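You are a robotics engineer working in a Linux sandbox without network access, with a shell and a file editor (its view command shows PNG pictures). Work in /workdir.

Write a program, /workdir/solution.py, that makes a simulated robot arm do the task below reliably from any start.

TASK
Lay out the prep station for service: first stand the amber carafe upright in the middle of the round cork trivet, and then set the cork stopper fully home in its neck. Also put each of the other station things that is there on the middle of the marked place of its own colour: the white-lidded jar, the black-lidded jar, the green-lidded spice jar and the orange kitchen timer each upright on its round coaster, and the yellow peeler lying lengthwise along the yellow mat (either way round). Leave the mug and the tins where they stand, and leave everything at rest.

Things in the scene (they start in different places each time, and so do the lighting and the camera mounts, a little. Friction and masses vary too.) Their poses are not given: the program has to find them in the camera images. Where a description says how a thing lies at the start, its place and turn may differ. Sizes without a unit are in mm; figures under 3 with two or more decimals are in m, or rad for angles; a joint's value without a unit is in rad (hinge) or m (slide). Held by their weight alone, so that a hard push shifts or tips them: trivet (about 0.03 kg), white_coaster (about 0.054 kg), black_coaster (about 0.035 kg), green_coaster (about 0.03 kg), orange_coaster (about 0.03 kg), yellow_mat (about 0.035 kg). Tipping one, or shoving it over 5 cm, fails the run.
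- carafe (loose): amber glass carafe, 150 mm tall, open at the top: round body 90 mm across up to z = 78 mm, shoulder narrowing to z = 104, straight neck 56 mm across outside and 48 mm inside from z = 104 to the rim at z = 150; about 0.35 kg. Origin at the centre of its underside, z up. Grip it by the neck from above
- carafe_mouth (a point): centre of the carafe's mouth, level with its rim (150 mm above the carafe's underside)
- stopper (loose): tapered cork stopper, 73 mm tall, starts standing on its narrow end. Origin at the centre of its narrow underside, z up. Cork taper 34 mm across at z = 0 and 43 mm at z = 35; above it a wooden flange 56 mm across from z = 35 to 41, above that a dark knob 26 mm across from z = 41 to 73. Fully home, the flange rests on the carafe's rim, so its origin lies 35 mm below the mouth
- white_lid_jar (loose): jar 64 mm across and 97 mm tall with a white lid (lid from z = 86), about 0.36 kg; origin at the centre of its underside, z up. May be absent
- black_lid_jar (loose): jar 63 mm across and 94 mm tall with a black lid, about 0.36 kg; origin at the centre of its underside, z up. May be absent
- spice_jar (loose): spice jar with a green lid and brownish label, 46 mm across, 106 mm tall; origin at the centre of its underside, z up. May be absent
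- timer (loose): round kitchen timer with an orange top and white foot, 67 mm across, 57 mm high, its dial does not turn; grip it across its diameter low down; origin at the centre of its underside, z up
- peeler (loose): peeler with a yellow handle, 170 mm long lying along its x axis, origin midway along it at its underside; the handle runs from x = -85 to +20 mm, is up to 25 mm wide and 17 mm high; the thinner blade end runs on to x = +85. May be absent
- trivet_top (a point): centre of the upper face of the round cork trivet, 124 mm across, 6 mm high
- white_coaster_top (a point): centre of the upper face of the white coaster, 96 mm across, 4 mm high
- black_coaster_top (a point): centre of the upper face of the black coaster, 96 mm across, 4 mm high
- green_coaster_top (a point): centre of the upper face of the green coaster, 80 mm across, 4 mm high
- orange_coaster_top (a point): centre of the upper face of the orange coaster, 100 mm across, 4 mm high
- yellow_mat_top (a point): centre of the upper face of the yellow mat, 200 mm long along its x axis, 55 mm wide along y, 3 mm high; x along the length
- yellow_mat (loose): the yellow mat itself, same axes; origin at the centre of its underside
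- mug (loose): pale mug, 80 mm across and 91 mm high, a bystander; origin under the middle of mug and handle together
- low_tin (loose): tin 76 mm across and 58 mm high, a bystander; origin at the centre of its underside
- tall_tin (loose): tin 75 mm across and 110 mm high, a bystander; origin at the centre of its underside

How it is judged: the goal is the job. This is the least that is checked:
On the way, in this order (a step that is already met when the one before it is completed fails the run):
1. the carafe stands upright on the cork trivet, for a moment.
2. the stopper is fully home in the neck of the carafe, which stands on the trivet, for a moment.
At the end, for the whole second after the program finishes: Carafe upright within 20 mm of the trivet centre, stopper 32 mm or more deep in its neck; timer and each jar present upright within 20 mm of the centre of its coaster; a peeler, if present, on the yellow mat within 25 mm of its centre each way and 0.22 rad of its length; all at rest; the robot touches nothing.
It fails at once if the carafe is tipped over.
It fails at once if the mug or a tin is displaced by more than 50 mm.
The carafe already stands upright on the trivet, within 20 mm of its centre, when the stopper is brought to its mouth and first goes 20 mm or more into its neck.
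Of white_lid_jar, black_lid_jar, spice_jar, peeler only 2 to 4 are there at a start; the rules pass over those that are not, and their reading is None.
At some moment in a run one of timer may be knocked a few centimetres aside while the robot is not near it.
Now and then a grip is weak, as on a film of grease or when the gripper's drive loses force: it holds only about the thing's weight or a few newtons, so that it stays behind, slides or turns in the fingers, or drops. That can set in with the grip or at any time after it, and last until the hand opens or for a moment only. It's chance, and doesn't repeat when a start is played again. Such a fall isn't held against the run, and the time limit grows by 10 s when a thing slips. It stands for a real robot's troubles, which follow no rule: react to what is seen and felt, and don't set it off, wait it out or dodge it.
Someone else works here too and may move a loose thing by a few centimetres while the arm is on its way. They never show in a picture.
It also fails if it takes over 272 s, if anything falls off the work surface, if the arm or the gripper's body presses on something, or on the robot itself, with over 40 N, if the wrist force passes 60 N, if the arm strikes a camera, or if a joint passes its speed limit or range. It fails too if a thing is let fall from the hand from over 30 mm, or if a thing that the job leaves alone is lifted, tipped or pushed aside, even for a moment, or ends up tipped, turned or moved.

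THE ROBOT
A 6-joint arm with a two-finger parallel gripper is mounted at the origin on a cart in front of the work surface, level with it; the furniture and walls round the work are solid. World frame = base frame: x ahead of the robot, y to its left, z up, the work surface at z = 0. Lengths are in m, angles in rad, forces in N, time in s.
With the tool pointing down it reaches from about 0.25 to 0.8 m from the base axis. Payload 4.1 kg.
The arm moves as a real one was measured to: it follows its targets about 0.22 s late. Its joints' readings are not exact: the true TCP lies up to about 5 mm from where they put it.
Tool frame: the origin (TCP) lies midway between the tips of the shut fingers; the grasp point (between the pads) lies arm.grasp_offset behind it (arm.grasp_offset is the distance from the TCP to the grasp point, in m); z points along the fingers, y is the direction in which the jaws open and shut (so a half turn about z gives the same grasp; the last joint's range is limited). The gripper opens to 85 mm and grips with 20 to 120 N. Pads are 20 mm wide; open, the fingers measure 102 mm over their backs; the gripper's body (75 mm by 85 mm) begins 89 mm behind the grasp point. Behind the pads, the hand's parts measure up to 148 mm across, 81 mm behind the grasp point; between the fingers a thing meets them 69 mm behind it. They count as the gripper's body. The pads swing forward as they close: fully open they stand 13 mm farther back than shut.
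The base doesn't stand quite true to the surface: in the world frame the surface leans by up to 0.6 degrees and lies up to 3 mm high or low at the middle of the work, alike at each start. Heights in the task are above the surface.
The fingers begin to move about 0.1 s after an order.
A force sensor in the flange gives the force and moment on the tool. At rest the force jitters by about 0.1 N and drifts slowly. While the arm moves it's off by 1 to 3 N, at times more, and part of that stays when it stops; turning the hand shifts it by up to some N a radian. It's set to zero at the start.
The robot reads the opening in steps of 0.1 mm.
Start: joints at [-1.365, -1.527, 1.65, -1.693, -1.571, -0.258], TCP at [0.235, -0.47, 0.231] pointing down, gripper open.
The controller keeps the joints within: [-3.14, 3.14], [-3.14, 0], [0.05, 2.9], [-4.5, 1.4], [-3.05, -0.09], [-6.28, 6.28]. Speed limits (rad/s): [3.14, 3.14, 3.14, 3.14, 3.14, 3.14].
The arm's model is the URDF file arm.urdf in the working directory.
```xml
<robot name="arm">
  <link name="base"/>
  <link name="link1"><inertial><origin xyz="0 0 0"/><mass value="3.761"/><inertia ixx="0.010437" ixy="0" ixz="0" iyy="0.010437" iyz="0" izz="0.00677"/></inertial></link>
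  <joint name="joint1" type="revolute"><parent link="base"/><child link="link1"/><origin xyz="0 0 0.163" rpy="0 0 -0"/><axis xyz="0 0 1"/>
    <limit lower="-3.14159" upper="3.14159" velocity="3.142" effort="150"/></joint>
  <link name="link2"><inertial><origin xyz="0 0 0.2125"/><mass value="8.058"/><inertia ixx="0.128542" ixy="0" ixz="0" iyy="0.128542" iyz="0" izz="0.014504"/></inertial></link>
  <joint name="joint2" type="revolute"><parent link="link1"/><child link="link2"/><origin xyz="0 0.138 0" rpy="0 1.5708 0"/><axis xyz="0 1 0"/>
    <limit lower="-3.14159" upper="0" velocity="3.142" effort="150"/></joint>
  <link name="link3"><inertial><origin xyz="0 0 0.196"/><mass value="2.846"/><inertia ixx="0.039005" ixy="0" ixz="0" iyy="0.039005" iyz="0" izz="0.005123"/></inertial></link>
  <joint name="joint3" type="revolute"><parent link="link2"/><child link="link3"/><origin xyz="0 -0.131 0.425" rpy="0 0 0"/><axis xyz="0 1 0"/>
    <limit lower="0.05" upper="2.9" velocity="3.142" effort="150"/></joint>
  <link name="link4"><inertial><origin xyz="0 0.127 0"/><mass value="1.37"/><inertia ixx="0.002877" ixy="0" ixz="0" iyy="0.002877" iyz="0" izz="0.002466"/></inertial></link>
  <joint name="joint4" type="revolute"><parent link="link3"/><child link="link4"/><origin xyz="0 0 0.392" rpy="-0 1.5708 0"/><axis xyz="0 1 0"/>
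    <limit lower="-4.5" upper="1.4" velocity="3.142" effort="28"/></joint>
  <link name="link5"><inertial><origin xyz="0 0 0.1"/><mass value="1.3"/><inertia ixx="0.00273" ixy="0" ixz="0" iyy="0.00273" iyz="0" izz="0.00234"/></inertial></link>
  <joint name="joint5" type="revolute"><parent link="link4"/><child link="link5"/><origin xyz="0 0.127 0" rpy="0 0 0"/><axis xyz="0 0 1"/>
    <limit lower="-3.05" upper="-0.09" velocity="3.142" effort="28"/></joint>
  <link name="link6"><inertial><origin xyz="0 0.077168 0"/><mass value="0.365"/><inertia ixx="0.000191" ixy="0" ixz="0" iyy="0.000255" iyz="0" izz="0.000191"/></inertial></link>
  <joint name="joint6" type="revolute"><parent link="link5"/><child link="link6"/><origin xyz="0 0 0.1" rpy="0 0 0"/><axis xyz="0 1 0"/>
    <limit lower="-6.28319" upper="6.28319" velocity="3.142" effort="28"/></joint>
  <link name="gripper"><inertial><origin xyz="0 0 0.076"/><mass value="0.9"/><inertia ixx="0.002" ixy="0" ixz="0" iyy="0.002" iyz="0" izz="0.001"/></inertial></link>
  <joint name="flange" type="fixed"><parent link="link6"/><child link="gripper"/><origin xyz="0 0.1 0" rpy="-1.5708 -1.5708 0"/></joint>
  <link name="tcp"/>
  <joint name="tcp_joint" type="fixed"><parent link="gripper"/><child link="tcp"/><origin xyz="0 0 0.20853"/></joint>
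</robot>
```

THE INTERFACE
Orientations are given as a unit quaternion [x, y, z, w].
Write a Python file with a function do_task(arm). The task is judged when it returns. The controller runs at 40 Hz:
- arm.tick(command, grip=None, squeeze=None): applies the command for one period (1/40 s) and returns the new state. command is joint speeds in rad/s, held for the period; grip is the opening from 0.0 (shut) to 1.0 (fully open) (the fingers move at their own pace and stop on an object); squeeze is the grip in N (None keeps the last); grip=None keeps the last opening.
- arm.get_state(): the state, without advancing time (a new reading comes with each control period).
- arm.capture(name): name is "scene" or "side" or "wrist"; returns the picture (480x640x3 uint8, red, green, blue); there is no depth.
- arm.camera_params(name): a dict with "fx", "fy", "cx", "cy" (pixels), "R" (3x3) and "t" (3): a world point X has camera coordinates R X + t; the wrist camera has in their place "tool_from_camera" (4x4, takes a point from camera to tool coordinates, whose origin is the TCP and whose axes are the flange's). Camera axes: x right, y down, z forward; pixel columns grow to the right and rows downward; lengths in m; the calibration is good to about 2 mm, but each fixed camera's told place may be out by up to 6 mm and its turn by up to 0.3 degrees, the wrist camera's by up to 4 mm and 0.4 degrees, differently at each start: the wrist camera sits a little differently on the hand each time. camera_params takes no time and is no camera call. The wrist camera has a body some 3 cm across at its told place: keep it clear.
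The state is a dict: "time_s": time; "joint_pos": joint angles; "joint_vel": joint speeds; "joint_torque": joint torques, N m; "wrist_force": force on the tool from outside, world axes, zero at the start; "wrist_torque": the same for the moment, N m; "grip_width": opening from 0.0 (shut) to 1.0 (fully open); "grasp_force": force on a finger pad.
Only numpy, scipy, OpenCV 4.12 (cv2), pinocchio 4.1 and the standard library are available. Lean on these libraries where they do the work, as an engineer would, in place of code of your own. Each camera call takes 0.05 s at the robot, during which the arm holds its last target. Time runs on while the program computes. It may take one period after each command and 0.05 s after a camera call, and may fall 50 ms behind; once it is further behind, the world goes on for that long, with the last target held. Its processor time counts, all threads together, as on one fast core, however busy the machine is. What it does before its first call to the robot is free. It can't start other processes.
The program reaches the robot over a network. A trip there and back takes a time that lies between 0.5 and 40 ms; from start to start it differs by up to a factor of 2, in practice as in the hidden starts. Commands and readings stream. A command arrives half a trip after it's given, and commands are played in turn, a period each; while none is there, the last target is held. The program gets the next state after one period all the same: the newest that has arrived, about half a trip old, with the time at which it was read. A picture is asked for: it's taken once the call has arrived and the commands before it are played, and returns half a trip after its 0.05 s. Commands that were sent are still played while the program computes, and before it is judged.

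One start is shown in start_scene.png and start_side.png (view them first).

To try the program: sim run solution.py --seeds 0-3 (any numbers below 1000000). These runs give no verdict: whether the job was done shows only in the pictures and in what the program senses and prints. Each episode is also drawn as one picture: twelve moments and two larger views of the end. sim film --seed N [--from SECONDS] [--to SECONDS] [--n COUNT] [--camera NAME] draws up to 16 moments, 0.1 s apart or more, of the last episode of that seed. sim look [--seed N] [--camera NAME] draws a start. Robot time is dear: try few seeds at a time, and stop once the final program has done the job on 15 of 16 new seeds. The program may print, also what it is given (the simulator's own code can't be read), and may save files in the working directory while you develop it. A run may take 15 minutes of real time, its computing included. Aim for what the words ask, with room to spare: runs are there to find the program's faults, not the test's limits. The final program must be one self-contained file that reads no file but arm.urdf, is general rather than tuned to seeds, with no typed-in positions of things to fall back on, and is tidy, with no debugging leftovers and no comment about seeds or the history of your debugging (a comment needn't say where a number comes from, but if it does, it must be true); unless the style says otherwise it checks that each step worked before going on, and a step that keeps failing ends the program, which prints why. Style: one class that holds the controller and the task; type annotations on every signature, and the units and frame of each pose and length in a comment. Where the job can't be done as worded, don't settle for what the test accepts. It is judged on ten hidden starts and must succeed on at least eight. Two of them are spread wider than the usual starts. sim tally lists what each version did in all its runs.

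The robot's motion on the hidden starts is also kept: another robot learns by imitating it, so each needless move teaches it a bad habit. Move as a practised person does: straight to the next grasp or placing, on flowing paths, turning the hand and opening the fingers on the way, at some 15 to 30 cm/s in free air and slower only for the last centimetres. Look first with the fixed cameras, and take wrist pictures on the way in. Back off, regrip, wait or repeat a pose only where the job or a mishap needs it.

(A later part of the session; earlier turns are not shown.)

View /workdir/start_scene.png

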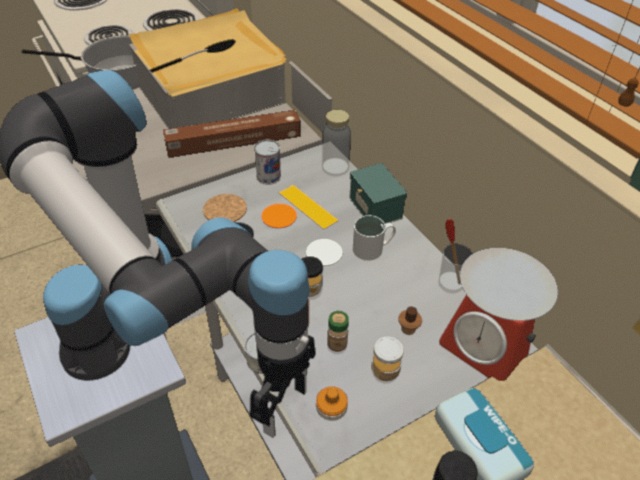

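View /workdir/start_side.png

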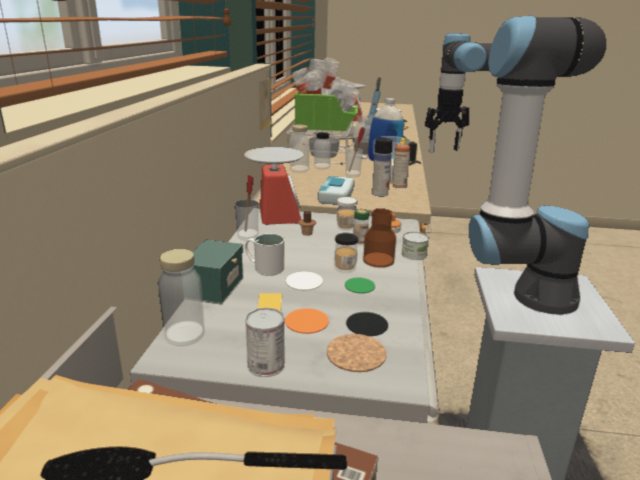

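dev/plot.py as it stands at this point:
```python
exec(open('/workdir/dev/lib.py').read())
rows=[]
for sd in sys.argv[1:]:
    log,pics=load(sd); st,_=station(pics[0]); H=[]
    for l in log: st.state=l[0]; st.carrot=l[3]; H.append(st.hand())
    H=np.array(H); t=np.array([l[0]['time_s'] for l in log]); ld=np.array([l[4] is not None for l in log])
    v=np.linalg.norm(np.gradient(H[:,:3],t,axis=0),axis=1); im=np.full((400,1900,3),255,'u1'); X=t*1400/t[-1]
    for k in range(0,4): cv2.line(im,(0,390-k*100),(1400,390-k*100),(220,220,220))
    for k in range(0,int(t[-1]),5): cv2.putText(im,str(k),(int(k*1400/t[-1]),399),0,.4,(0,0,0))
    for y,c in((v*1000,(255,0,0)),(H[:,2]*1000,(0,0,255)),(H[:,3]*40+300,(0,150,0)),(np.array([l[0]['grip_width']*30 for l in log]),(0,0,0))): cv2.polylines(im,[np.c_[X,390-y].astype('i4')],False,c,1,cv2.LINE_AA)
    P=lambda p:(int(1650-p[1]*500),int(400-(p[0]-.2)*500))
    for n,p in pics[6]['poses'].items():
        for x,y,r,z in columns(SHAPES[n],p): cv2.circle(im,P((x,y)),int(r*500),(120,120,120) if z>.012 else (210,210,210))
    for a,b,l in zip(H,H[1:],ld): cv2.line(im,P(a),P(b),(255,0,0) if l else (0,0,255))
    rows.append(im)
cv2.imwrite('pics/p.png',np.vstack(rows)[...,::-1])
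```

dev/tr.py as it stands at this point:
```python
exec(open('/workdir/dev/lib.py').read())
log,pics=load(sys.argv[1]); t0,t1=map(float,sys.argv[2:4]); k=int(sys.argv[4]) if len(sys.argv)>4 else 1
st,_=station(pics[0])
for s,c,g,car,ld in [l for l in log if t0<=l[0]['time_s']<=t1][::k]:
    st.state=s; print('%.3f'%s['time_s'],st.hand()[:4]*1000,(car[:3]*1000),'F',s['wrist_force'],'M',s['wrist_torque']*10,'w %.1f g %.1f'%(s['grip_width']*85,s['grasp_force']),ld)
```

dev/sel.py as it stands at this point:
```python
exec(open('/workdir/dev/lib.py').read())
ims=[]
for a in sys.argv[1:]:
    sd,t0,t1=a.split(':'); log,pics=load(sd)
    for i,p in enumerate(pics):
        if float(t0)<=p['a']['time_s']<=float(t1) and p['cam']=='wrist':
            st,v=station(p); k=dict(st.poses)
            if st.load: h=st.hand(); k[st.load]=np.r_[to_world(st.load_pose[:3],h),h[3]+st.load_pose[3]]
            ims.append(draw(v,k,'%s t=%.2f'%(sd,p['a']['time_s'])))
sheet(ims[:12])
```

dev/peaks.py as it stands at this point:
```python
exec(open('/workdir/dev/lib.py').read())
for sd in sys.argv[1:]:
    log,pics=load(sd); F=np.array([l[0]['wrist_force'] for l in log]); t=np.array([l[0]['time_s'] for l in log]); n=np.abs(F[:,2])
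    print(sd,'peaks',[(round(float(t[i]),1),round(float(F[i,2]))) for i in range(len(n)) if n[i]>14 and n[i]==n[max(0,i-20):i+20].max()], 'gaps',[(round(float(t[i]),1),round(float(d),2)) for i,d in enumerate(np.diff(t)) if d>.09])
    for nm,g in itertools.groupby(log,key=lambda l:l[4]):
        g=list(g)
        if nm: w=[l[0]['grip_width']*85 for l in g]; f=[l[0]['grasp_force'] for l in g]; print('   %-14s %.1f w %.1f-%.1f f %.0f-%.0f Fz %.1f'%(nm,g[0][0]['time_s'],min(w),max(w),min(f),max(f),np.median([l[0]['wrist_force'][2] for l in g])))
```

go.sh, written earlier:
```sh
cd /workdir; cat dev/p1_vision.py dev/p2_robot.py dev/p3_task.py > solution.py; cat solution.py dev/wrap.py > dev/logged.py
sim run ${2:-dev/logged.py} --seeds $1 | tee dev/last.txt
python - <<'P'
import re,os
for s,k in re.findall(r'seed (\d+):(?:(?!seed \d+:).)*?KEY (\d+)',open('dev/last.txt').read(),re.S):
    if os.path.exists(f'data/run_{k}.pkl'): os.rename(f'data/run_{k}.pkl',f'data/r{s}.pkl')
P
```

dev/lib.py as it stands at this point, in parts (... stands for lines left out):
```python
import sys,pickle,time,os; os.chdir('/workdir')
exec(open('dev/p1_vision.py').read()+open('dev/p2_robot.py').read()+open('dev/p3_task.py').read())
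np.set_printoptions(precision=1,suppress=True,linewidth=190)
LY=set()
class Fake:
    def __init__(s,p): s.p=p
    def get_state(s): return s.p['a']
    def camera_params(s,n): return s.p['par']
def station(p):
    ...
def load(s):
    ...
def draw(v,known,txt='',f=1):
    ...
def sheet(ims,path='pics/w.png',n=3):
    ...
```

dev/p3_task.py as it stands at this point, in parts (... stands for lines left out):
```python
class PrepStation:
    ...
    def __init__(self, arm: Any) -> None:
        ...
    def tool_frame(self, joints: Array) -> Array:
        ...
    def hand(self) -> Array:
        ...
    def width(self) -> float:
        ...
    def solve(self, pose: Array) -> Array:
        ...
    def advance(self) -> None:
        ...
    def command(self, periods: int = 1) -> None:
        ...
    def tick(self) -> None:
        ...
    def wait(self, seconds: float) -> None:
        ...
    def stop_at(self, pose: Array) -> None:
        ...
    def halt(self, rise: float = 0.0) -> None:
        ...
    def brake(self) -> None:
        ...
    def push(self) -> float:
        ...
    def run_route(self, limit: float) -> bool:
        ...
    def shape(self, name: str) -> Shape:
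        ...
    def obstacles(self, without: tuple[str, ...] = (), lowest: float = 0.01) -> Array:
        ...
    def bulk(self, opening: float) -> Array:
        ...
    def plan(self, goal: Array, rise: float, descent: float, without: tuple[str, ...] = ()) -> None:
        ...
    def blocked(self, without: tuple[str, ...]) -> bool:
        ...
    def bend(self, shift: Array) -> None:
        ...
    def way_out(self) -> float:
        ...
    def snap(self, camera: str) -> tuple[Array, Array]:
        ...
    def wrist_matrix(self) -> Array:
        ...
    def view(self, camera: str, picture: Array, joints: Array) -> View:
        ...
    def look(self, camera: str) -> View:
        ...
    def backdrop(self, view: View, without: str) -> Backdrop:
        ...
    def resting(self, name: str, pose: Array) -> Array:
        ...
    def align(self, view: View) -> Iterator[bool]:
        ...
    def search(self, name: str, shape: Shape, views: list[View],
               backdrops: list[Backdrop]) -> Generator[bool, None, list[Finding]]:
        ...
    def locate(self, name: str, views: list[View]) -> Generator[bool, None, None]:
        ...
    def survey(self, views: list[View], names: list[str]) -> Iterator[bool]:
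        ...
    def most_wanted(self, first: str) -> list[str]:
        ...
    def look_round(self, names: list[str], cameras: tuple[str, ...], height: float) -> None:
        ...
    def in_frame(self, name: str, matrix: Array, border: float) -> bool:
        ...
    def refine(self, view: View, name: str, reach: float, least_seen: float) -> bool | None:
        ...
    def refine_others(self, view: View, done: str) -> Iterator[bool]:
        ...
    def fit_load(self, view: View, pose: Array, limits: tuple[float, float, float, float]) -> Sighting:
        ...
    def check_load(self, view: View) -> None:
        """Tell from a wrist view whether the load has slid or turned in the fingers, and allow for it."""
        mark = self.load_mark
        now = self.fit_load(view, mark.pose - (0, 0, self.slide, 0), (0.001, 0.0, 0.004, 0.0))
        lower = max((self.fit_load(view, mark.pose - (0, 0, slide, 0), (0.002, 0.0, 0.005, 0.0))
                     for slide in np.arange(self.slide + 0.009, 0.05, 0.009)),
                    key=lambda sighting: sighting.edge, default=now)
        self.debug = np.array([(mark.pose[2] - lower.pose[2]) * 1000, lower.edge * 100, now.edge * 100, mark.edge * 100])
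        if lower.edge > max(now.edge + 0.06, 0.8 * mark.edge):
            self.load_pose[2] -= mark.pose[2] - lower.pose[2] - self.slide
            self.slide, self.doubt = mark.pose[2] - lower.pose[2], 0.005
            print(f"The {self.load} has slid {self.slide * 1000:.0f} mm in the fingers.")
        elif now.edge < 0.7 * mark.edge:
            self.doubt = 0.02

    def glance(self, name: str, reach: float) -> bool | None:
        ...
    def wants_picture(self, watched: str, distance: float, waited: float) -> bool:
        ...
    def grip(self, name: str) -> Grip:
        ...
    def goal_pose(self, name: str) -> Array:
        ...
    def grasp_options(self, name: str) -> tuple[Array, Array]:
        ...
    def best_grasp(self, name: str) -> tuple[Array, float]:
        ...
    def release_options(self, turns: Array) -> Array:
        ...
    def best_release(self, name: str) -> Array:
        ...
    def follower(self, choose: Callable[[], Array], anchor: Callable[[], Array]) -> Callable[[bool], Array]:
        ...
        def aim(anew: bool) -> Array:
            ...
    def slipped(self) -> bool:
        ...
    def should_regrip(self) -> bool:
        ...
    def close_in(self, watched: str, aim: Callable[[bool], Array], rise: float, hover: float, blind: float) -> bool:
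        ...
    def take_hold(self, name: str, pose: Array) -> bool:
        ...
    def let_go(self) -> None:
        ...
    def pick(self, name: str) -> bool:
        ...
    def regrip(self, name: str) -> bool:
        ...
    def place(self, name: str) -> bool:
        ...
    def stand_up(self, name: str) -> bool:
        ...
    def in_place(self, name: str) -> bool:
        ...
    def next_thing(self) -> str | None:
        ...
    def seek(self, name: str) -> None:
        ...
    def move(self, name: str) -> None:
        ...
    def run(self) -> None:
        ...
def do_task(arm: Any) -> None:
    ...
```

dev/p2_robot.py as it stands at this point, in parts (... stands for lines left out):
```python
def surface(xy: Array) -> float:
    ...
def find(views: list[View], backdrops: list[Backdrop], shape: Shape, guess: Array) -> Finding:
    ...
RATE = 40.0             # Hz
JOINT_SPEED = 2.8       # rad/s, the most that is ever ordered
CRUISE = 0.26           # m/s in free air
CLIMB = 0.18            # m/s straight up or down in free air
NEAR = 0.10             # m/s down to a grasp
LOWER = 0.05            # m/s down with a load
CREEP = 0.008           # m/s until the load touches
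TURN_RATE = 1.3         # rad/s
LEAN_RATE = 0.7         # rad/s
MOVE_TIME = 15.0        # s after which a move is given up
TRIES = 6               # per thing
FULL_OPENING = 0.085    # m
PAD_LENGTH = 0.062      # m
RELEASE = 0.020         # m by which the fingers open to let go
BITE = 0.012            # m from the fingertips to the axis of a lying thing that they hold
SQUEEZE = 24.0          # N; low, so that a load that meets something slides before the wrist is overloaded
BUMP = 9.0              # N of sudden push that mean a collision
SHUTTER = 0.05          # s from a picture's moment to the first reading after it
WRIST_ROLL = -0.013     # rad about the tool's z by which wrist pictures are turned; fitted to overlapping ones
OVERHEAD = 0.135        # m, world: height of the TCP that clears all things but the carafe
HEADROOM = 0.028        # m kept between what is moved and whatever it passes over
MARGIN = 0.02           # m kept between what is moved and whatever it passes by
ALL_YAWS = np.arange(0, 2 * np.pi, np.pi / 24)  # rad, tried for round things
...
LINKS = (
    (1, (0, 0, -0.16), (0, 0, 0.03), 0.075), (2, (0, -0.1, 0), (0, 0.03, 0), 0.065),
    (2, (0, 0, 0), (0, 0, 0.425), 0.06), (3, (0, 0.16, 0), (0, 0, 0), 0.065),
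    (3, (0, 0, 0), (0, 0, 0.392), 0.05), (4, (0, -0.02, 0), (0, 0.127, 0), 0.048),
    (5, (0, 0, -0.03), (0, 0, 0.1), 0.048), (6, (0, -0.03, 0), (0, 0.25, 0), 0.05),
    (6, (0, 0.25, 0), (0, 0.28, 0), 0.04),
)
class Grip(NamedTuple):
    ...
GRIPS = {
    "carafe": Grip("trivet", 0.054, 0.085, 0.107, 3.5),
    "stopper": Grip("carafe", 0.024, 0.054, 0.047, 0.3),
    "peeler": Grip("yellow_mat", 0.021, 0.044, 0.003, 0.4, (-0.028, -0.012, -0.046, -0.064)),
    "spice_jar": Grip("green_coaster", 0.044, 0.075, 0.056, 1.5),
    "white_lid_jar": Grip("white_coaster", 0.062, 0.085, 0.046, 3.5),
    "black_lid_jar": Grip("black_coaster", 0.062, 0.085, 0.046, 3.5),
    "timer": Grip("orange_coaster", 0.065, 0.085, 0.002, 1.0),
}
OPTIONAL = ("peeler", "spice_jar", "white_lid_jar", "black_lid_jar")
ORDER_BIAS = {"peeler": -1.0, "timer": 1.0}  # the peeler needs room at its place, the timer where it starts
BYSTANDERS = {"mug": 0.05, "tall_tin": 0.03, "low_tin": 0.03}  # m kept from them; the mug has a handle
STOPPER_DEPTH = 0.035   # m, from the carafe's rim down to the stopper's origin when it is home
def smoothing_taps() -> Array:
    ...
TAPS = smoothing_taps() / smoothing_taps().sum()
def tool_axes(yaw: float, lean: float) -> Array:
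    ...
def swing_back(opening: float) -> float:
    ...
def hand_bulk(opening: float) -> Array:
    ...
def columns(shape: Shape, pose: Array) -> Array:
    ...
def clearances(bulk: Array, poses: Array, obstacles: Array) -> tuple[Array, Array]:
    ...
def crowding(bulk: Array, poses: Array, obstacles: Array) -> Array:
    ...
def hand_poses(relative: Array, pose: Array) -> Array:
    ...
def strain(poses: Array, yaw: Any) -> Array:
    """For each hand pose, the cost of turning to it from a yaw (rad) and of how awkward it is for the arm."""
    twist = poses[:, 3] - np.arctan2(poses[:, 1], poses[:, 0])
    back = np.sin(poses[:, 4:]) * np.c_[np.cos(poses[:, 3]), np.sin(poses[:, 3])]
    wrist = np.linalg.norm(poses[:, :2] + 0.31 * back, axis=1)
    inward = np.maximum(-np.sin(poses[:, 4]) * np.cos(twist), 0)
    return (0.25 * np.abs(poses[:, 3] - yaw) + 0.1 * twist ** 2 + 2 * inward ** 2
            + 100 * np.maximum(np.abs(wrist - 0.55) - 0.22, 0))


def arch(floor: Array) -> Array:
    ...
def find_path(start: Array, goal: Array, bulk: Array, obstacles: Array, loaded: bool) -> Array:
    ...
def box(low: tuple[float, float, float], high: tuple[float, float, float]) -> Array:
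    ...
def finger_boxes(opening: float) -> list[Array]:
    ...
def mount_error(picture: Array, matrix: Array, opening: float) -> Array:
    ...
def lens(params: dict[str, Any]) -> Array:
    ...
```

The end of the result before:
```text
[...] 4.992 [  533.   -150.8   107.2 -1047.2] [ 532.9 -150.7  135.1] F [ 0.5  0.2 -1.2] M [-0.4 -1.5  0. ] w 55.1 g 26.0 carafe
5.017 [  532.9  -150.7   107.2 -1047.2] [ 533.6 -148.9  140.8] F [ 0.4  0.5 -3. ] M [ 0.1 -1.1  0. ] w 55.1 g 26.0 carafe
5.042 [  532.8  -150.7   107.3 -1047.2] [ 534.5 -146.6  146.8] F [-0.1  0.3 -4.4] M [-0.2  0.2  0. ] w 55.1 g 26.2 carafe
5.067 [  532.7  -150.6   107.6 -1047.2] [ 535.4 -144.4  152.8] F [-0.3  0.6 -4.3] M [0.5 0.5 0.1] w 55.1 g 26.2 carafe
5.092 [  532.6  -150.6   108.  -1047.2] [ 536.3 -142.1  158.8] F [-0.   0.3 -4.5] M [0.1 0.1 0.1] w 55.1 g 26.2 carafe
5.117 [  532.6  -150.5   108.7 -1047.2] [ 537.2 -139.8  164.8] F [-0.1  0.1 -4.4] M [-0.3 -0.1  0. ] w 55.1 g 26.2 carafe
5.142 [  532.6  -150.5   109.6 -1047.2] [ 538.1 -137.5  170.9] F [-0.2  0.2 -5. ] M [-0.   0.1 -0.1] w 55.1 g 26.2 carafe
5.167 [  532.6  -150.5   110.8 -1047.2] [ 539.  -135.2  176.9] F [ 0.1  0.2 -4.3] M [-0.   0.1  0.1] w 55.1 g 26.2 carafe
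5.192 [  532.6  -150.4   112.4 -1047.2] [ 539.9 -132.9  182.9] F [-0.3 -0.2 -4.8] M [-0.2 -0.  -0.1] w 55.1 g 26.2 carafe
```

```bash
cd /workdir && python - <<'P'
p='dev/p3_task.py'; s=open(p).read()
s=s.replace("""        elif now.edge < 0.7 * mark.edge:
""","""        elif now.edge < 0.7 * mark.edge or (self.width() < self.load_width - 0.0005 and not self.slide):
""")
open(p,'w').write(s)
P
cat > dev/lay.py <<'P'

_place=PrepStation.place; _laid=set()
def _lay(self,name):
    if name not in LAY or name in _laid: return _place(self,name)
    _laid.add(name)
    spots = np.clip(self.carrot[:2] + grid(np.linspace(-0.15, 0.15, 9)), TABLE_LOW + 0.12, TABLE_HIGH - 0.14)
    poses=np.array([(x,y,0.04,self.carrot[3]+d,l) for x,y in spots for d in np.arange(-1.5,1.6,0.5) for l in (0.95,-0.95)])
    b=np.vstack([hand_bulk(0.085),[[0,0,0,0.07,0.03]]])
    cost=crowding(b,poses,self.obstacles(lowest=0.0))+strain(poses,self.carrot[3])
    g=poses[np.argmin(cost)]; print('LAY',g*1000,cost.min())
    self.plan(g+(0,0,0.03,0,0),0.08,0.05); self.run_route(BUMP)
    self.route.append((g-(0,0,0.03,0,0),0.015)); self.run_route(3.0)
    self.opening=FULL_OPENING; self.wait(0.5)
    return False
PrepStation.place=_lay
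LAY=('stopper','spice_jar','white_lid_jar','black_lid_jar')
P
cat dev/p1_vision.py dev/p2_robot.py dev/p3_task.py dev/wrap.py dev/lay.py > dev/laid.py; bash dev/go.sh 32,33 dev/laid.py
```

```text
seed 32: ran (85.03 s, 0.99 s of it while the program computed)
  peaks (forces smoothed over 0.04 s; joint_speed as a share of its limit): {'wrist_N': 8.92, 'joint_speed': 0.39}; upsets: ['timer knocked at 24.3 s']
  printed:
    KEY 50811962
    1.2 carafe
    8.3 carafe touch [-0.2 -0.  -2.8] [ 4.8 48.9 53.8 55.3]
    8.7   off [0.2 0.2]
    8.7 stopper
    12.5 LAY [ 420.    23.5   40.  -654.5  950. ] 0.5037838897943695
    18.7 The stopper slipped from the fingers.
    21.5 stopper
    29.2   off [   1.1 -266.3]
    29.2 stopper
    35.6 stopper touch [-0.  -0.  -2.8] [ 2.7 63.9 61.3 67.6]
    35.9   off [-0. -0.]
    35.9 spice_jar
    40.8 LAY [  499.4  -316.3    40.  -1654.5   950. ] 0.3687750330742826
    46.5 The spice_jar slipped from the fingers.
    49.0 spice_jar
    57.7   off [ 119.  -500.1]
    57.7 spice_jar
    65.0 spice_jar touch [-0.1 -0.  -3.2] [ 2.7 67.1 73.1 74.8]
    65.3   off [-0.1 -0. ]
    65.3 peeler
    72.0 peeler touch [-0. -0. -3.] [ 2.7 48.5 59.9 38.1]
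    72.4   off [-0. -0.]
    72.4 timer
    79.5 timer touch [ 0.   0.  -3.2] [ 2.7 51.5 59.1 58.6]
    79.8   off [ 0.2 -0.6]
    83.6 Everything is in its place.
    83.6 END {'carafe': [0.0, 0.0], 'stopper': [-0.0, -0.0], 'peeler': [-0.0, -0.0], 'spice_jar': [-0.0, -0.0], 'timer': [0.0, -1.0]}
seed 33: stopped at 18.90 s: the arm or the gripper's body pressed on something with over 40 N (arm wrist2 on steel_polish_c1) (18.9 s, 1.18 s of it while the program computed)
  peaks (forces smoothed over 0.04 s; joint_speed as a share of its limit): {'wrist_N': 5.59, 'joint_speed': 0.3}; upsets: ['carafe was moved 18 mm at 3.4 s', 'timer knocked at 11.0 s']
  printed:
    KEY 48896225
    1.3 carafe
    8.8 carafe touch [-0.2 -0.1 -2.6] [ 5.8 47.7 55.1 59.3]
    9.1   off [-0.2 -0.1]
    9.1 stopper
    14.2 LAY [  420.   -360.     40.  -1523.6   950. ] 0.3196415878241267
seed 32 drawn, picture: /workdir/pics/film_82_32.png
seed 33 drawn, picture: /workdir/pics/film_82_33.png
2 run
```

View /workdir/pics/film_82_33.png

```bash
cd /workdir && sim film --seed 32 --from 17 --to 30 --n 16 --camera side; python dev/plot.py 32; python dev/tr.py 33 17.5 19 10
```

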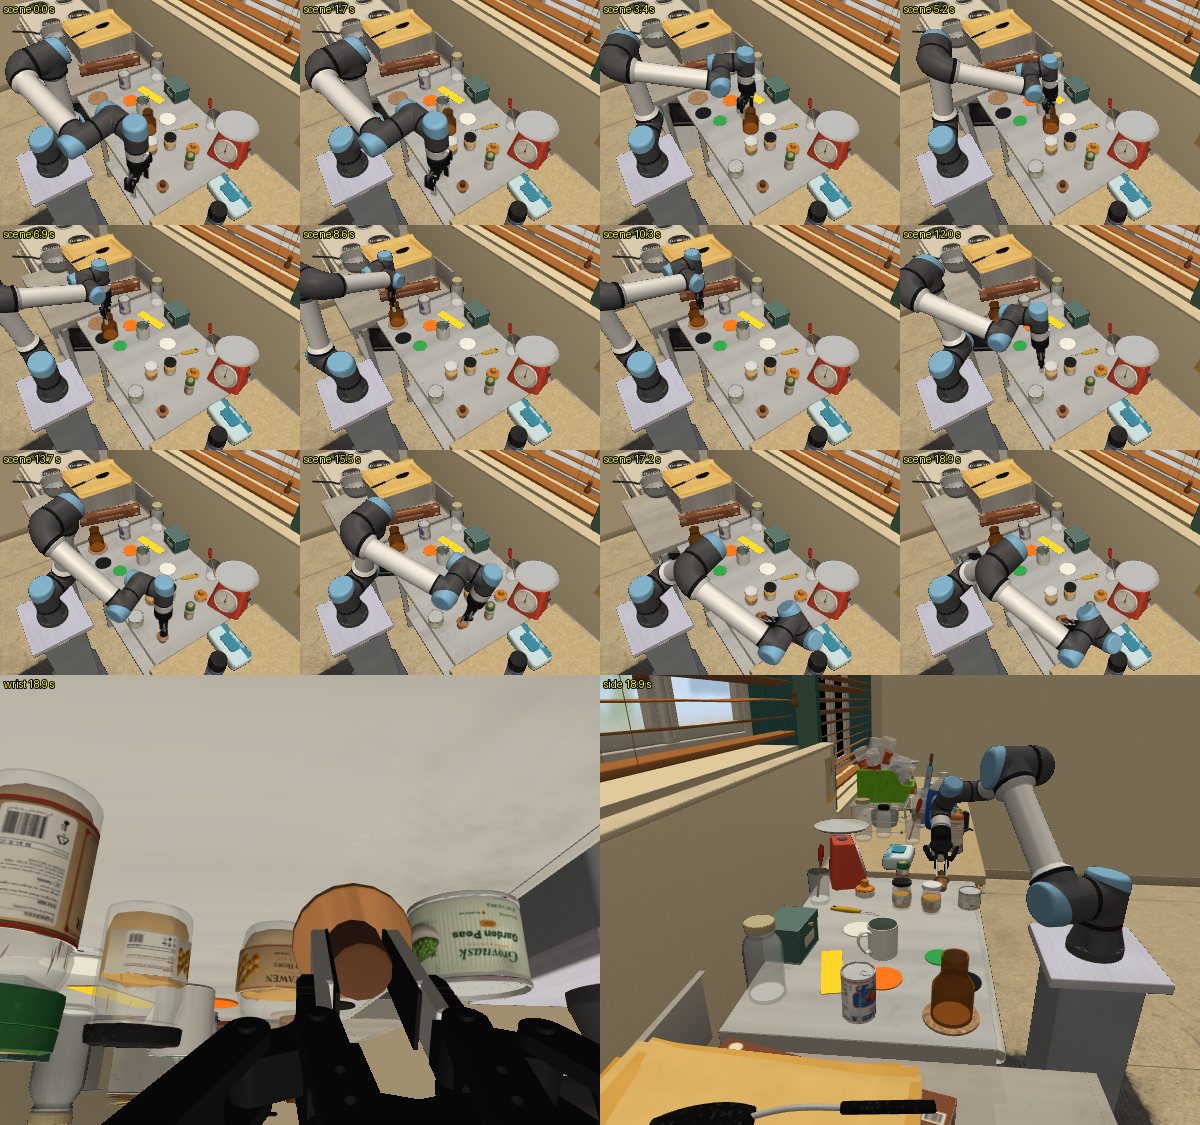

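```text
picture: /workdir/pics/part_2_32.png
17.500 [  420.   -360.     71.6 -1523.6] [ 420. -360.   70.] F [ 0.  -2.4 -0.8] M [-15.7  -0.8   0. ] w 23.9 g 25.5 stopper
17.750 [  420.   -360.     70.  -1523.6] [ 420.  -360.    66.6] F [ 0.3 -2.3 -0.7] M [-15.5  -0.7   0.2] w 23.9 g 25.5 stopper
18.000 [  420.   -360.     68.6 -1523.6] [ 420.  -360.    62.9] F [ 0.4 -2.3 -0.5] M [-15.5  -0.8   0.1] w 23.9 g 25.5 stopper
18.250 [  420.   -360.     65.1 -1523.6] [ 420.  -360.    59.1] F [ 0.3 -2.8 -0.8] M [-15.3  -0.8   0.3] w 23.9 g 25.5 stopper
18.500 [  420.   -360.     61.4 -1523.6] [ 420.  -360.    55.4] F [ 0.3 -2.7 -0.6] M [-15.5  -0.7   0.1] w 23.9 g 25.5 stopper
18.750 [  420.3  -360.5    58.8 -1523.4] [ 420.  -360.    51.6] F [ 0.1 -2.6 -0.8] M [-15.4  -0.8   0.3] w 23.9 g 25.5 stopper
```

View /workdir/pics/part_2_32.png

```bash
cd /workdir && python dev/sel.py 32:20:31 32:49:58; python dev/peaks.py 32
```

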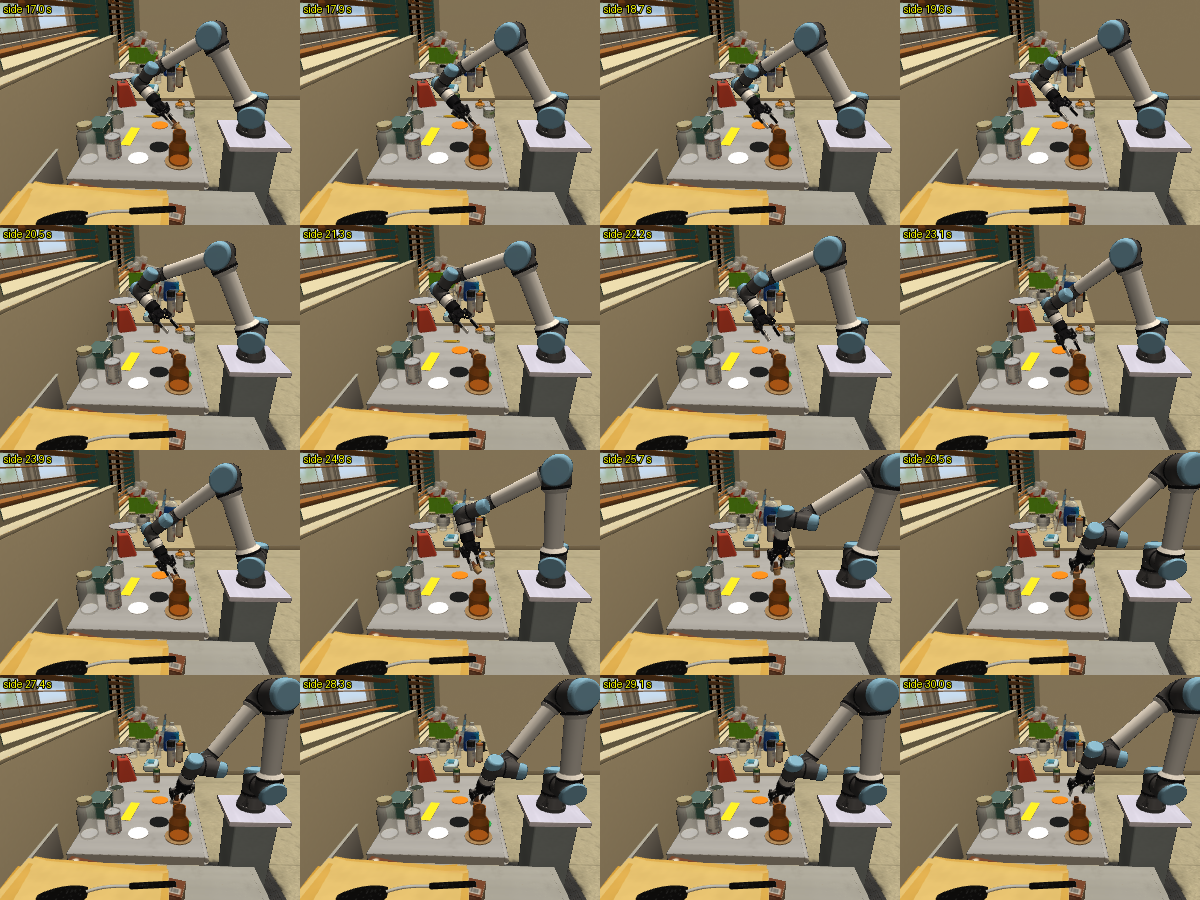

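```text
32 peaks [] gaps [(0.3, 0.97)]
   carafe         4.3 w 54.8-55.0 f 26-27 Fz -4.0
   stopper        12.4 w 23.9-82.0 f 0-26 Fz -1.9
   stopper        23.6 w 52.8-53.0 f 25-26 Fz -0.0
   stopper        32.1 w 23.9-23.9 f 25-26 Fz -0.3
   spice_jar      40.8 w 43.8-84.9 f 0-25 Fz -2.5
   spice_jar      51.5 w 42.6-42.6 f 27-27 Fz -0.5
   spice_jar      61.1 w 43.9-43.9 f 25-25 Fz -1.0
   peeler         69.2 w 20.5-20.5 f 25-25 Fz -0.7
   timer          76.5 w 65.8-65.8 f 26-27 Fz -1.2
```

```bash
cd /workdir && python - <<'P'
p='dev/p2_robot.py'; s=open(p).read()
a=s.index("    back = np.sin(poses[:, 4:])"); b=s.index("def arch(")
s=s[:a]+'''    wrist = poses[:, :2] + 0.31 * np.sin(poses[:, 4:]) * np.c_[np.cos(poses[:, 3]), np.sin(poses[:, 3])]
    inward = np.maximum(-np.sin(poses[:, 4]) * np.cos(twist), 0)
    unreachable = np.maximum(np.abs(np.linalg.norm(wrist, axis=1) - 0.55) - 0.22, 0)
    # Tall things stand on the counters at both ends of the table: a leaning wrist keeps away from them.
    overhang = np.maximum(np.abs(wrist[:, 1]) - np.maximum(np.abs(poses[:, 1]), 0.38), 0)
    return 0.25 * np.abs(poses[:, 3] - yaw) + 0.1 * twist ** 2 + 2 * inward ** 2 + 100 * (unreachable + overhang)


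'''+s[b:]
open(p,'w').write(s)
P
sed -i "s/^LAY=.*/LAY=('white_lid_jar','black_lid_jar')/" dev/lay.py
cat dev/p1_vision.py dev/p2_robot.py dev/p3_task.py dev/wrap.py dev/lay.py > dev/laid.py; bash dev/go.sh 33,31 dev/laid.py
```

```text
seed 33: ran (80.23 s, 1.12 s of it while the program computed)
  peaks (forces smoothed over 0.04 s; joint_speed as a share of its limit): {'wrist_N': 15.19, 'joint_speed': 0.57}; upsets: ['carafe was moved 18 mm at 3.3 s', 'timer knocked at 11.0 s']
  printed:
    KEY 48896225
    1.3 carafe
    8.7 carafe touch [-0.1 -0.  -2.7] [ 5.  47.  56.  59.4]
    9.0   off [-0.6  0.5]
    9.0 stopper
    19.5 stopper touch [ 0.   0.  -3.3] [ 2.7 63.5 65.7 76.1]
    19.8   off [-0.8  0. ]
    19.8 white_lid_jar
    24.4 LAY [420.  -53.8  40.  -23.6 950. ] 0.2688462688226054
    30.0 The white_lid_jar slipped from the fingers.
    32.7 black_lid_jar
    36.0 LAY [ 588.1 -192.5   40.  1000.   950. ] 0.4246786685252777
    41.3 The black_lid_jar slipped from the fingers.
    43.9 black_lid_jar
    52.2   off [ 202.3 -346.5]
    52.2 black_lid_jar
    59.1 black_lid_jar touch [-0.1  0.  -3. ] [ 2.7 57.  69.  72.4]
    59.5   off [-0.1  0.8]
    59.5 white_lid_jar
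    61.8 Looking again for the white_lid_jar.
    64.4 white_lid_jar
    65.5 Looking again for the white_lid_jar.
    68.1 white_lid_jar
    69.2 Looking again for the white_lid_jar.
    71.7 white_lid_jar
    72.8 Looking again for the white_lid_jar.
    75.3 white_lid_jar
    76.3 Looking again for the white_lid_jar.
    78.8 white_lid_jar
    78.8 Stopped: the white_lid_jar is still not on the white_coaster after 6 tries
    78.8 END {'carafe': [-1.0, 1.0], 'stopper': [-1.0, 0.0], 'peeler': [2.0, -352.0], 'spice_jar': [135.0, -464.0], 'white_lid_jar': [-223.0, -16.0], 'black_lid_jar': [-0.0, 1.0], 'timer': [121.0, -524.0]}
seed 31: ran (80.5 s, 1.22 s of it while the program computed)
  peaks (forces smoothed over 0.04 s; joint_speed as a share of its limit): {'wrist_N': 8.48, 'joint_speed': 0.29}; upsets: ['carafe was moved 18 mm at 2.1 s', 'timer knocked at 39.5 s']
  printed:
    KEY 49262538
    1.3 carafe
    8.4 carafe touch [-0.2  0.  -3. ] [ 5.8 44.5 54.5 53.9]
    8.8   off [ 0.3 -0.2]
    8.8 stopper
    16.0 stopper touch [-0.   0.  -2.9] [ 2.7 63.8 66.7 73.2]
    16.4   off [-0.  0.]
    16.4 peeler
    24.2 peeler touch [-0.1  0.  -1.2] [ 2.7 59.4 60.4 71.3]
    24.5   off [-1.6 -1.2]
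    24.5 black_lid_jar
    28.6 LAY [  454.1  -248.7    40.  -1939.9  -950. ] 0.3549933129679556
    29.8 The black_lid_jar slipped from the fingers.
    32.1 black_lid_jar
    37.4 black_lid_jar touch [-0.3  0.1 -2.9] [ 2.7 61.8 70.8 70.3]
    37.7   off [-0.3  0.1]
    37.7 spice_jar
    46.6 spice_jar touch [-0.1 -0.  -3.2] [ 2.7 53.4 73.8 74.6]
    46.9   off [0.2 0.5]
    46.9 white_lid_jar
    52.0 LAY [ 461.5 -266.3   40.   761.8  950. ] 0.354574031661251
    57.8 The white_lid_jar slipped from the fingers.
    60.6 white_lid_jar
    61.9 Looking again for the white_lid_jar.
    64.4 white_lid_jar
    65.5 Looking again for the white_lid_jar.
    68.1 white_lid_jar
    69.2 Looking again for the white_lid_jar.
    71.8 white_lid_jar
    72.9 Looking again for the white_lid_jar.
    75.4 white_lid_jar
    76.4 Looking again for the white_lid_jar.
    79.1 white_lid_jar
    79.1 Stopped: the white_lid_jar is still not on the white_coaster after 6 tries
    79.1 END {'carafe': [0.0, -0.0], 'stopper': [-0.0, 0.0], 'peeler': [-2.0, -1.0], 'spice_jar': [0.0, 1.0], 'white_lid_jar': [31.0, -372.0], 'black_lid_jar': [-0.0, 0.0], 'timer': [89.0, -164.0]}
seed 31 drawn, picture: /workdir/pics/film_84_31.png
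seed 33 drawn, picture: /workdir/pics/film_84_33.png
2 run
```

```bash
cd /workdir && cat dev/lib.py dev/show.py dev/replay.py; python dev/show.py 31 58 62 wristsceneside; cp pics/w.png pics/w1.png; python dev/show.py 33 30 32 wristsceneside; cp pics/w.png pics/w2.png;  python dev/show.py 33 60 63 wristsceneside; python dev/tr.py 33 9 19.5 20
```

View /workdir/pics/w1.png

View /workdir/pics/w.png

```text
import sys,pickle,time,os; os.chdir('/workdir')
exec(open('dev/p1_vision.py').read()+open('dev/p2_robot.py').read()+open('dev/p3_task.py').read())
np.set_printoptions(precision=1,suppress=True,linewidth=190)
LY=set()
class Fake:
    def __init__(s,p): s.p=p
    def get_state(s): return s.p['a']
    def camera_params(s,n): return s.p['par']
def station(p):
    st=PrepStation(Fake(p)); st.poses=dict(p['poses']); st.load=p['load']; st.load_pose=p['load_pose']; st.mount=p['mount']; st.aim=p['aim']; st.exact=set(p['exact']); st.lying=set(p.get('lying',())); st.load_lean=p.get('load_lean',0.); LY.clear(); LY.update(st.lying)
    return st,st.view(p['cam'],p['im'],p['a']['joint_pos'])
def load(s):
    f=open(f'data/r{s}.pkl','rb'); a=[]
    try:
        while 1: a.append(pickle.load(f))
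    except Exception: pass
    for x in a:
        if isinstance(x,dict) and x['im'].ndim<3: x['im']=cv2.imdecode(x['im'],1)
    return [x for x in a if isinstance(x,tuple)],[x for x in a if isinstance(x,dict)]
def draw(v,known,txt='',f=1):
    im=cv2.resize(np.clip(v.rgb*1.4,0,255).astype('u1'),None,fx=f,fy=f,interpolation=cv2.INTER_CUBIC)
    for n,p in known.items():
        for part in (LYING if n in LY else SHAPES)[n].parts:
            px=(project(v.matrix,to_world(part.corners,p))+.5)*f-.5
            cv2.polylines(im,[cv2.convexHull(np.rint(px).astype('i4'))],True,(0,0,255),1)
    cs,_=cv2.findContours(cv2.resize(v.robot,None,fx=f,fy=f),cv2.RETR_LIST,cv2.CHAIN_APPROX_NONE); cv2.drawContours(im,cs,-1,(255,0,0))
    cv2.putText(im,txt,(5,20),0,.6,(255,0,255),2)
    return im
def sheet(ims,path='pics/w.png',n=3):
    ims=ims+[ims[0]*0]*(-len(ims)%n)
    cv2.imwrite(path,np.vstack([np.hstack(ims[i:i+n]) for i in range(0,len(ims),n)])[...,::-1])
exec(open('/workdir/dev/lib.py').read())
log,pics=load(sys.argv[1]); t0,t1=map(float,sys.argv[2:4]); cams=sys.argv[4] if len(sys.argv)>4 else 'wrist'
ims=[]
for i,p in enumerate(pics):
    if t0<=p['a']['time_s']<=t1 and p['cam'] in cams:
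        st,v=station(p); ims.append(draw(v,{n:q for n,q in st.poses.items() if n!=st.load},'%d t=%.2f'%(i,p['a']['time_s'])))
        o=[]
        for n,q in st.poses.items():
            if n!=st.load and p['cam']=='wrist' and st.in_frame(n,v.matrix,30):
                s=measure(v,st.backdrop(v,n),st.shape(n),q,.02); o.append('%s%s c%.2f e%.2f s%.2f'%(n[:9],(s.pose-q)[:2]*1000,s.colour,s.edge,s.seen))
        print(i,'%.2f'%p['a']['time_s'],st.hand()*1000,*o)
if len(ims)>12: ims=[ims[int(k)] for k in np.linspace(0,len(ims)-1,12)]
sheet(ims)
exec(open('/workdir/dev/lib.py').read())
# replay the fixed-camera surveys of logged runs and report each time an exact pose is overruled
for sd in sys.argv[1:]:
    log,pics=load(sd); out=[]
    for i,p in enumerate(pics[3:-1],3):
        if p['cam']=='scene' and pics[i+1]['cam']=='side':
            st,v=station(p); v2=station(pics[i+1])[1]; old=dict(st.poses); ex=set(st.exact)
            list(st.survey([v,v2],list(SHAPES)))
            for n in SHAPES:
                if n in ex and n not in st.exact or (n in old)!=(n in st.poses): out.append('%.0fs %s %s'%(p['a']['time_s'],n,'gone' if n not in st.poses else 'new' if n not in old else (st.poses[n]-old[n])[:2]*1000))
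    print(sd,out)
89 59.25 [ 461.6 -266.3  159.   761.8  949.8]
90 59.35 [ 461.5 -266.3  159.7  761.8  949.9]
91 59.45 [ 461.5 -266.3  159.9  761.8  950. ] white_lid[-3.2 21.5] c-0.06 e0.19 s0.67 low_tin[13.1 -5.1] c0.75 e0.40 s0.90
92 61.13 [ 461.2 -253.6  141.1  799.3  824.8] white_lid[-4.9 -9.9] c0.69 e0.37 s0.72 low_tin[11.   0.8] c0.77 e0.37 s1.00
93 61.56 [ 461.8 -228.8   94.3  880.2  579.3] white_lid[2.8 0.4] c0.49 e0.35 s0.86 low_tin[ 1.7 -4.8] c0.67 e0.55 s1.00
40 31.48 [420.2 -53.9 159.  -23.6 949.5]
41 31.58 [420.1 -53.9 159.7 -23.6 949.7]
42 31.68 [420.1 -53.9 159.9 -23.7 949.8] white_lid[8.6 4.2] c0.08 e0.14 s0.68
75 61.27 [ 433.5  -35.3  112.2 1518.6 -627.5] green_coa[-1.  -1.1] c1.00 e0.74 s1.00 black_coa[-0.6  3.1] c0.42 e0.82 s0.71 mug[-0.9 -3.4] c0.66 e0.51 s0.67 white_lid[-1.1  4.5] c0.60 e0.33 s0.67
76 61.68 [ 440.   -60.6   76.  1574.9 -698.3] green_coa[-0.8 -1. ] c1.00 e0.74 s1.00 mug[-1.3 -3.4] c0.54 e0.57 s0.42 white_lid[-2.7  8.9] c0.75 e0.22 s0.86
9.008 [ 400.7  334.4  114.5 -523.6] [400.6 334.4 114.7] F [-0.5 -1.   0.1] M [-0.2 -0.1  0. ] w 73.8 g 0.0 None
9.508 [ 400.7  334.3  135.  -523.6] [399.1 297.1 181.7] F [-0.4 -0.7 -1.5] M [ 0.  -0.1 -0.1] w 73.8 g 0.0 None
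10.008 [ 399.2  271.1  180.4 -523.3] [395.  167.4 174.9] F [-1.3 -0.2 -0.3] M [ 0.1 -0.1 -0.1] w 54.1 g 0.0 None
10.508 [ 395.6  142.1  173.6 -523.5] [391.2  37.7 166.4] F [-1.1 -0.4 -0.7] M [-0.2  0.  -0. ] w 54.0 g 0.0 None
11.008 [ 391.9   12.9  164.6 -523.6] [387.4 -91.8 156.2] F [-1.1  0.8 -0.4] M [-0.1 -0.  -0. ] w 54.0 g 0.0 None
11.508 [ 388.2 -116.2  154.3 -523.7] [ 383.7 -221.3  145.6] F [-0.2  0.6  0.2] M [-0.1  0.  -0. ] w 54.0 g 0.0 None
12.008 [ 384.3 -245.6  144.  -523.7] [ 380.  -348.5  135.3] F [-0.7 -0.1 -0. ] M [ 0.   0.  -0.1] w 54.0 g 0.0 None
12.617 [ 379.2 -382.4  123.4 -523.8] [ 377.  -414.2   94.6] F [-0.2 -0.9 -0.4] M [-1.  -0.1 -0. ] w 54.0 g 0.0 None
13.167 [ 377.9 -413.6   80.1 -523.6] [ 378.9 -412.9   44.8] F [ 0.3 -1.   0.7] M [-0.1  0.   0.1] w 54.0 g 0.0 None
13.667 [ 378.8 -412.9   45.8 -523.6] [ 378.9 -412.9   44.8] F [-0.5 -0.6 -0.2] M [ 0.  -0.1 -0.1] w 54.0 g 0.0 None
14.325 [ 378.9 -412.9   45.2 -523.6] [ 379.  -403.1   78.9] F [-0.3 -0.7 -1. ] M [-0.1 -0.1  0. ] w 23.9 g 25.4 stopper
14.875 [ 379.3 -369.6   99.5 -523.8] [ 374.2 -275.8  138.1] F [-0.1 -0.4 -0.2] M [ 0.6 -0.3 -0. ] w 23.9 g 25.4 stopper
15.425 [ 371.8 -238.4  144.4 -523.7] [ 359.9 -135.3  160. ] F [-0.   0.2 -1.3] M [-0. -0. -0.] w 23.9 g 25.4 stopper
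15.975 [ 357.6  -97.8  166.  -523.7] [348.    5.5 181.8] F [-0.7 -0.9 -0.9] M [-0.1  0.1 -0. ] w 23.9 g 25.4 stopper
16.533 [ 348.8   43.1  187.7 -523.7] [351.  146.7 203.8] F [-1.1 -0.8 -1.4] M [-0.1  0.  -0.1] w 23.9 g 25.4 stopper
17.083 [ 358.2  182.4  210.  -523.5] [379.4 279.5 224.6] F [-1.2 -0.6 -0.2] M [-0.2  0.2  0. ] w 23.9 g 25.4 stopper
17.633 [ 388.5  301.4  228.4 -523.4] [400.9 334.5 224.4] F [-1.4 -1.7 -0.8] M [ 0.5 -0.1 -0.2] w 23.9 g 25.4 stopper
18.242 [ 400.8  334.4  214.3 -523.6] [400.9 334.5 194.4] F [-0.6 -0.7 -0.4] M [-0.1 -0.1  0. ] w 23.9 g 25.4 stopper
18.742 [ 400.9  334.6  189.6 -523.6] [400.9 334.5 171.6] F [-1.1 -1.  -0.6] M [-0.1 -0.2  0.1] w 23.9 g 25.4 stopper
19.242 [ 400.8  334.5  171.2 -523.6] [400.9 334.5 167.6] F [-0.7 -0.6 -0.6] M [ 0.  -0.1  0.1] w 23.9 g 25.4 stopper
```

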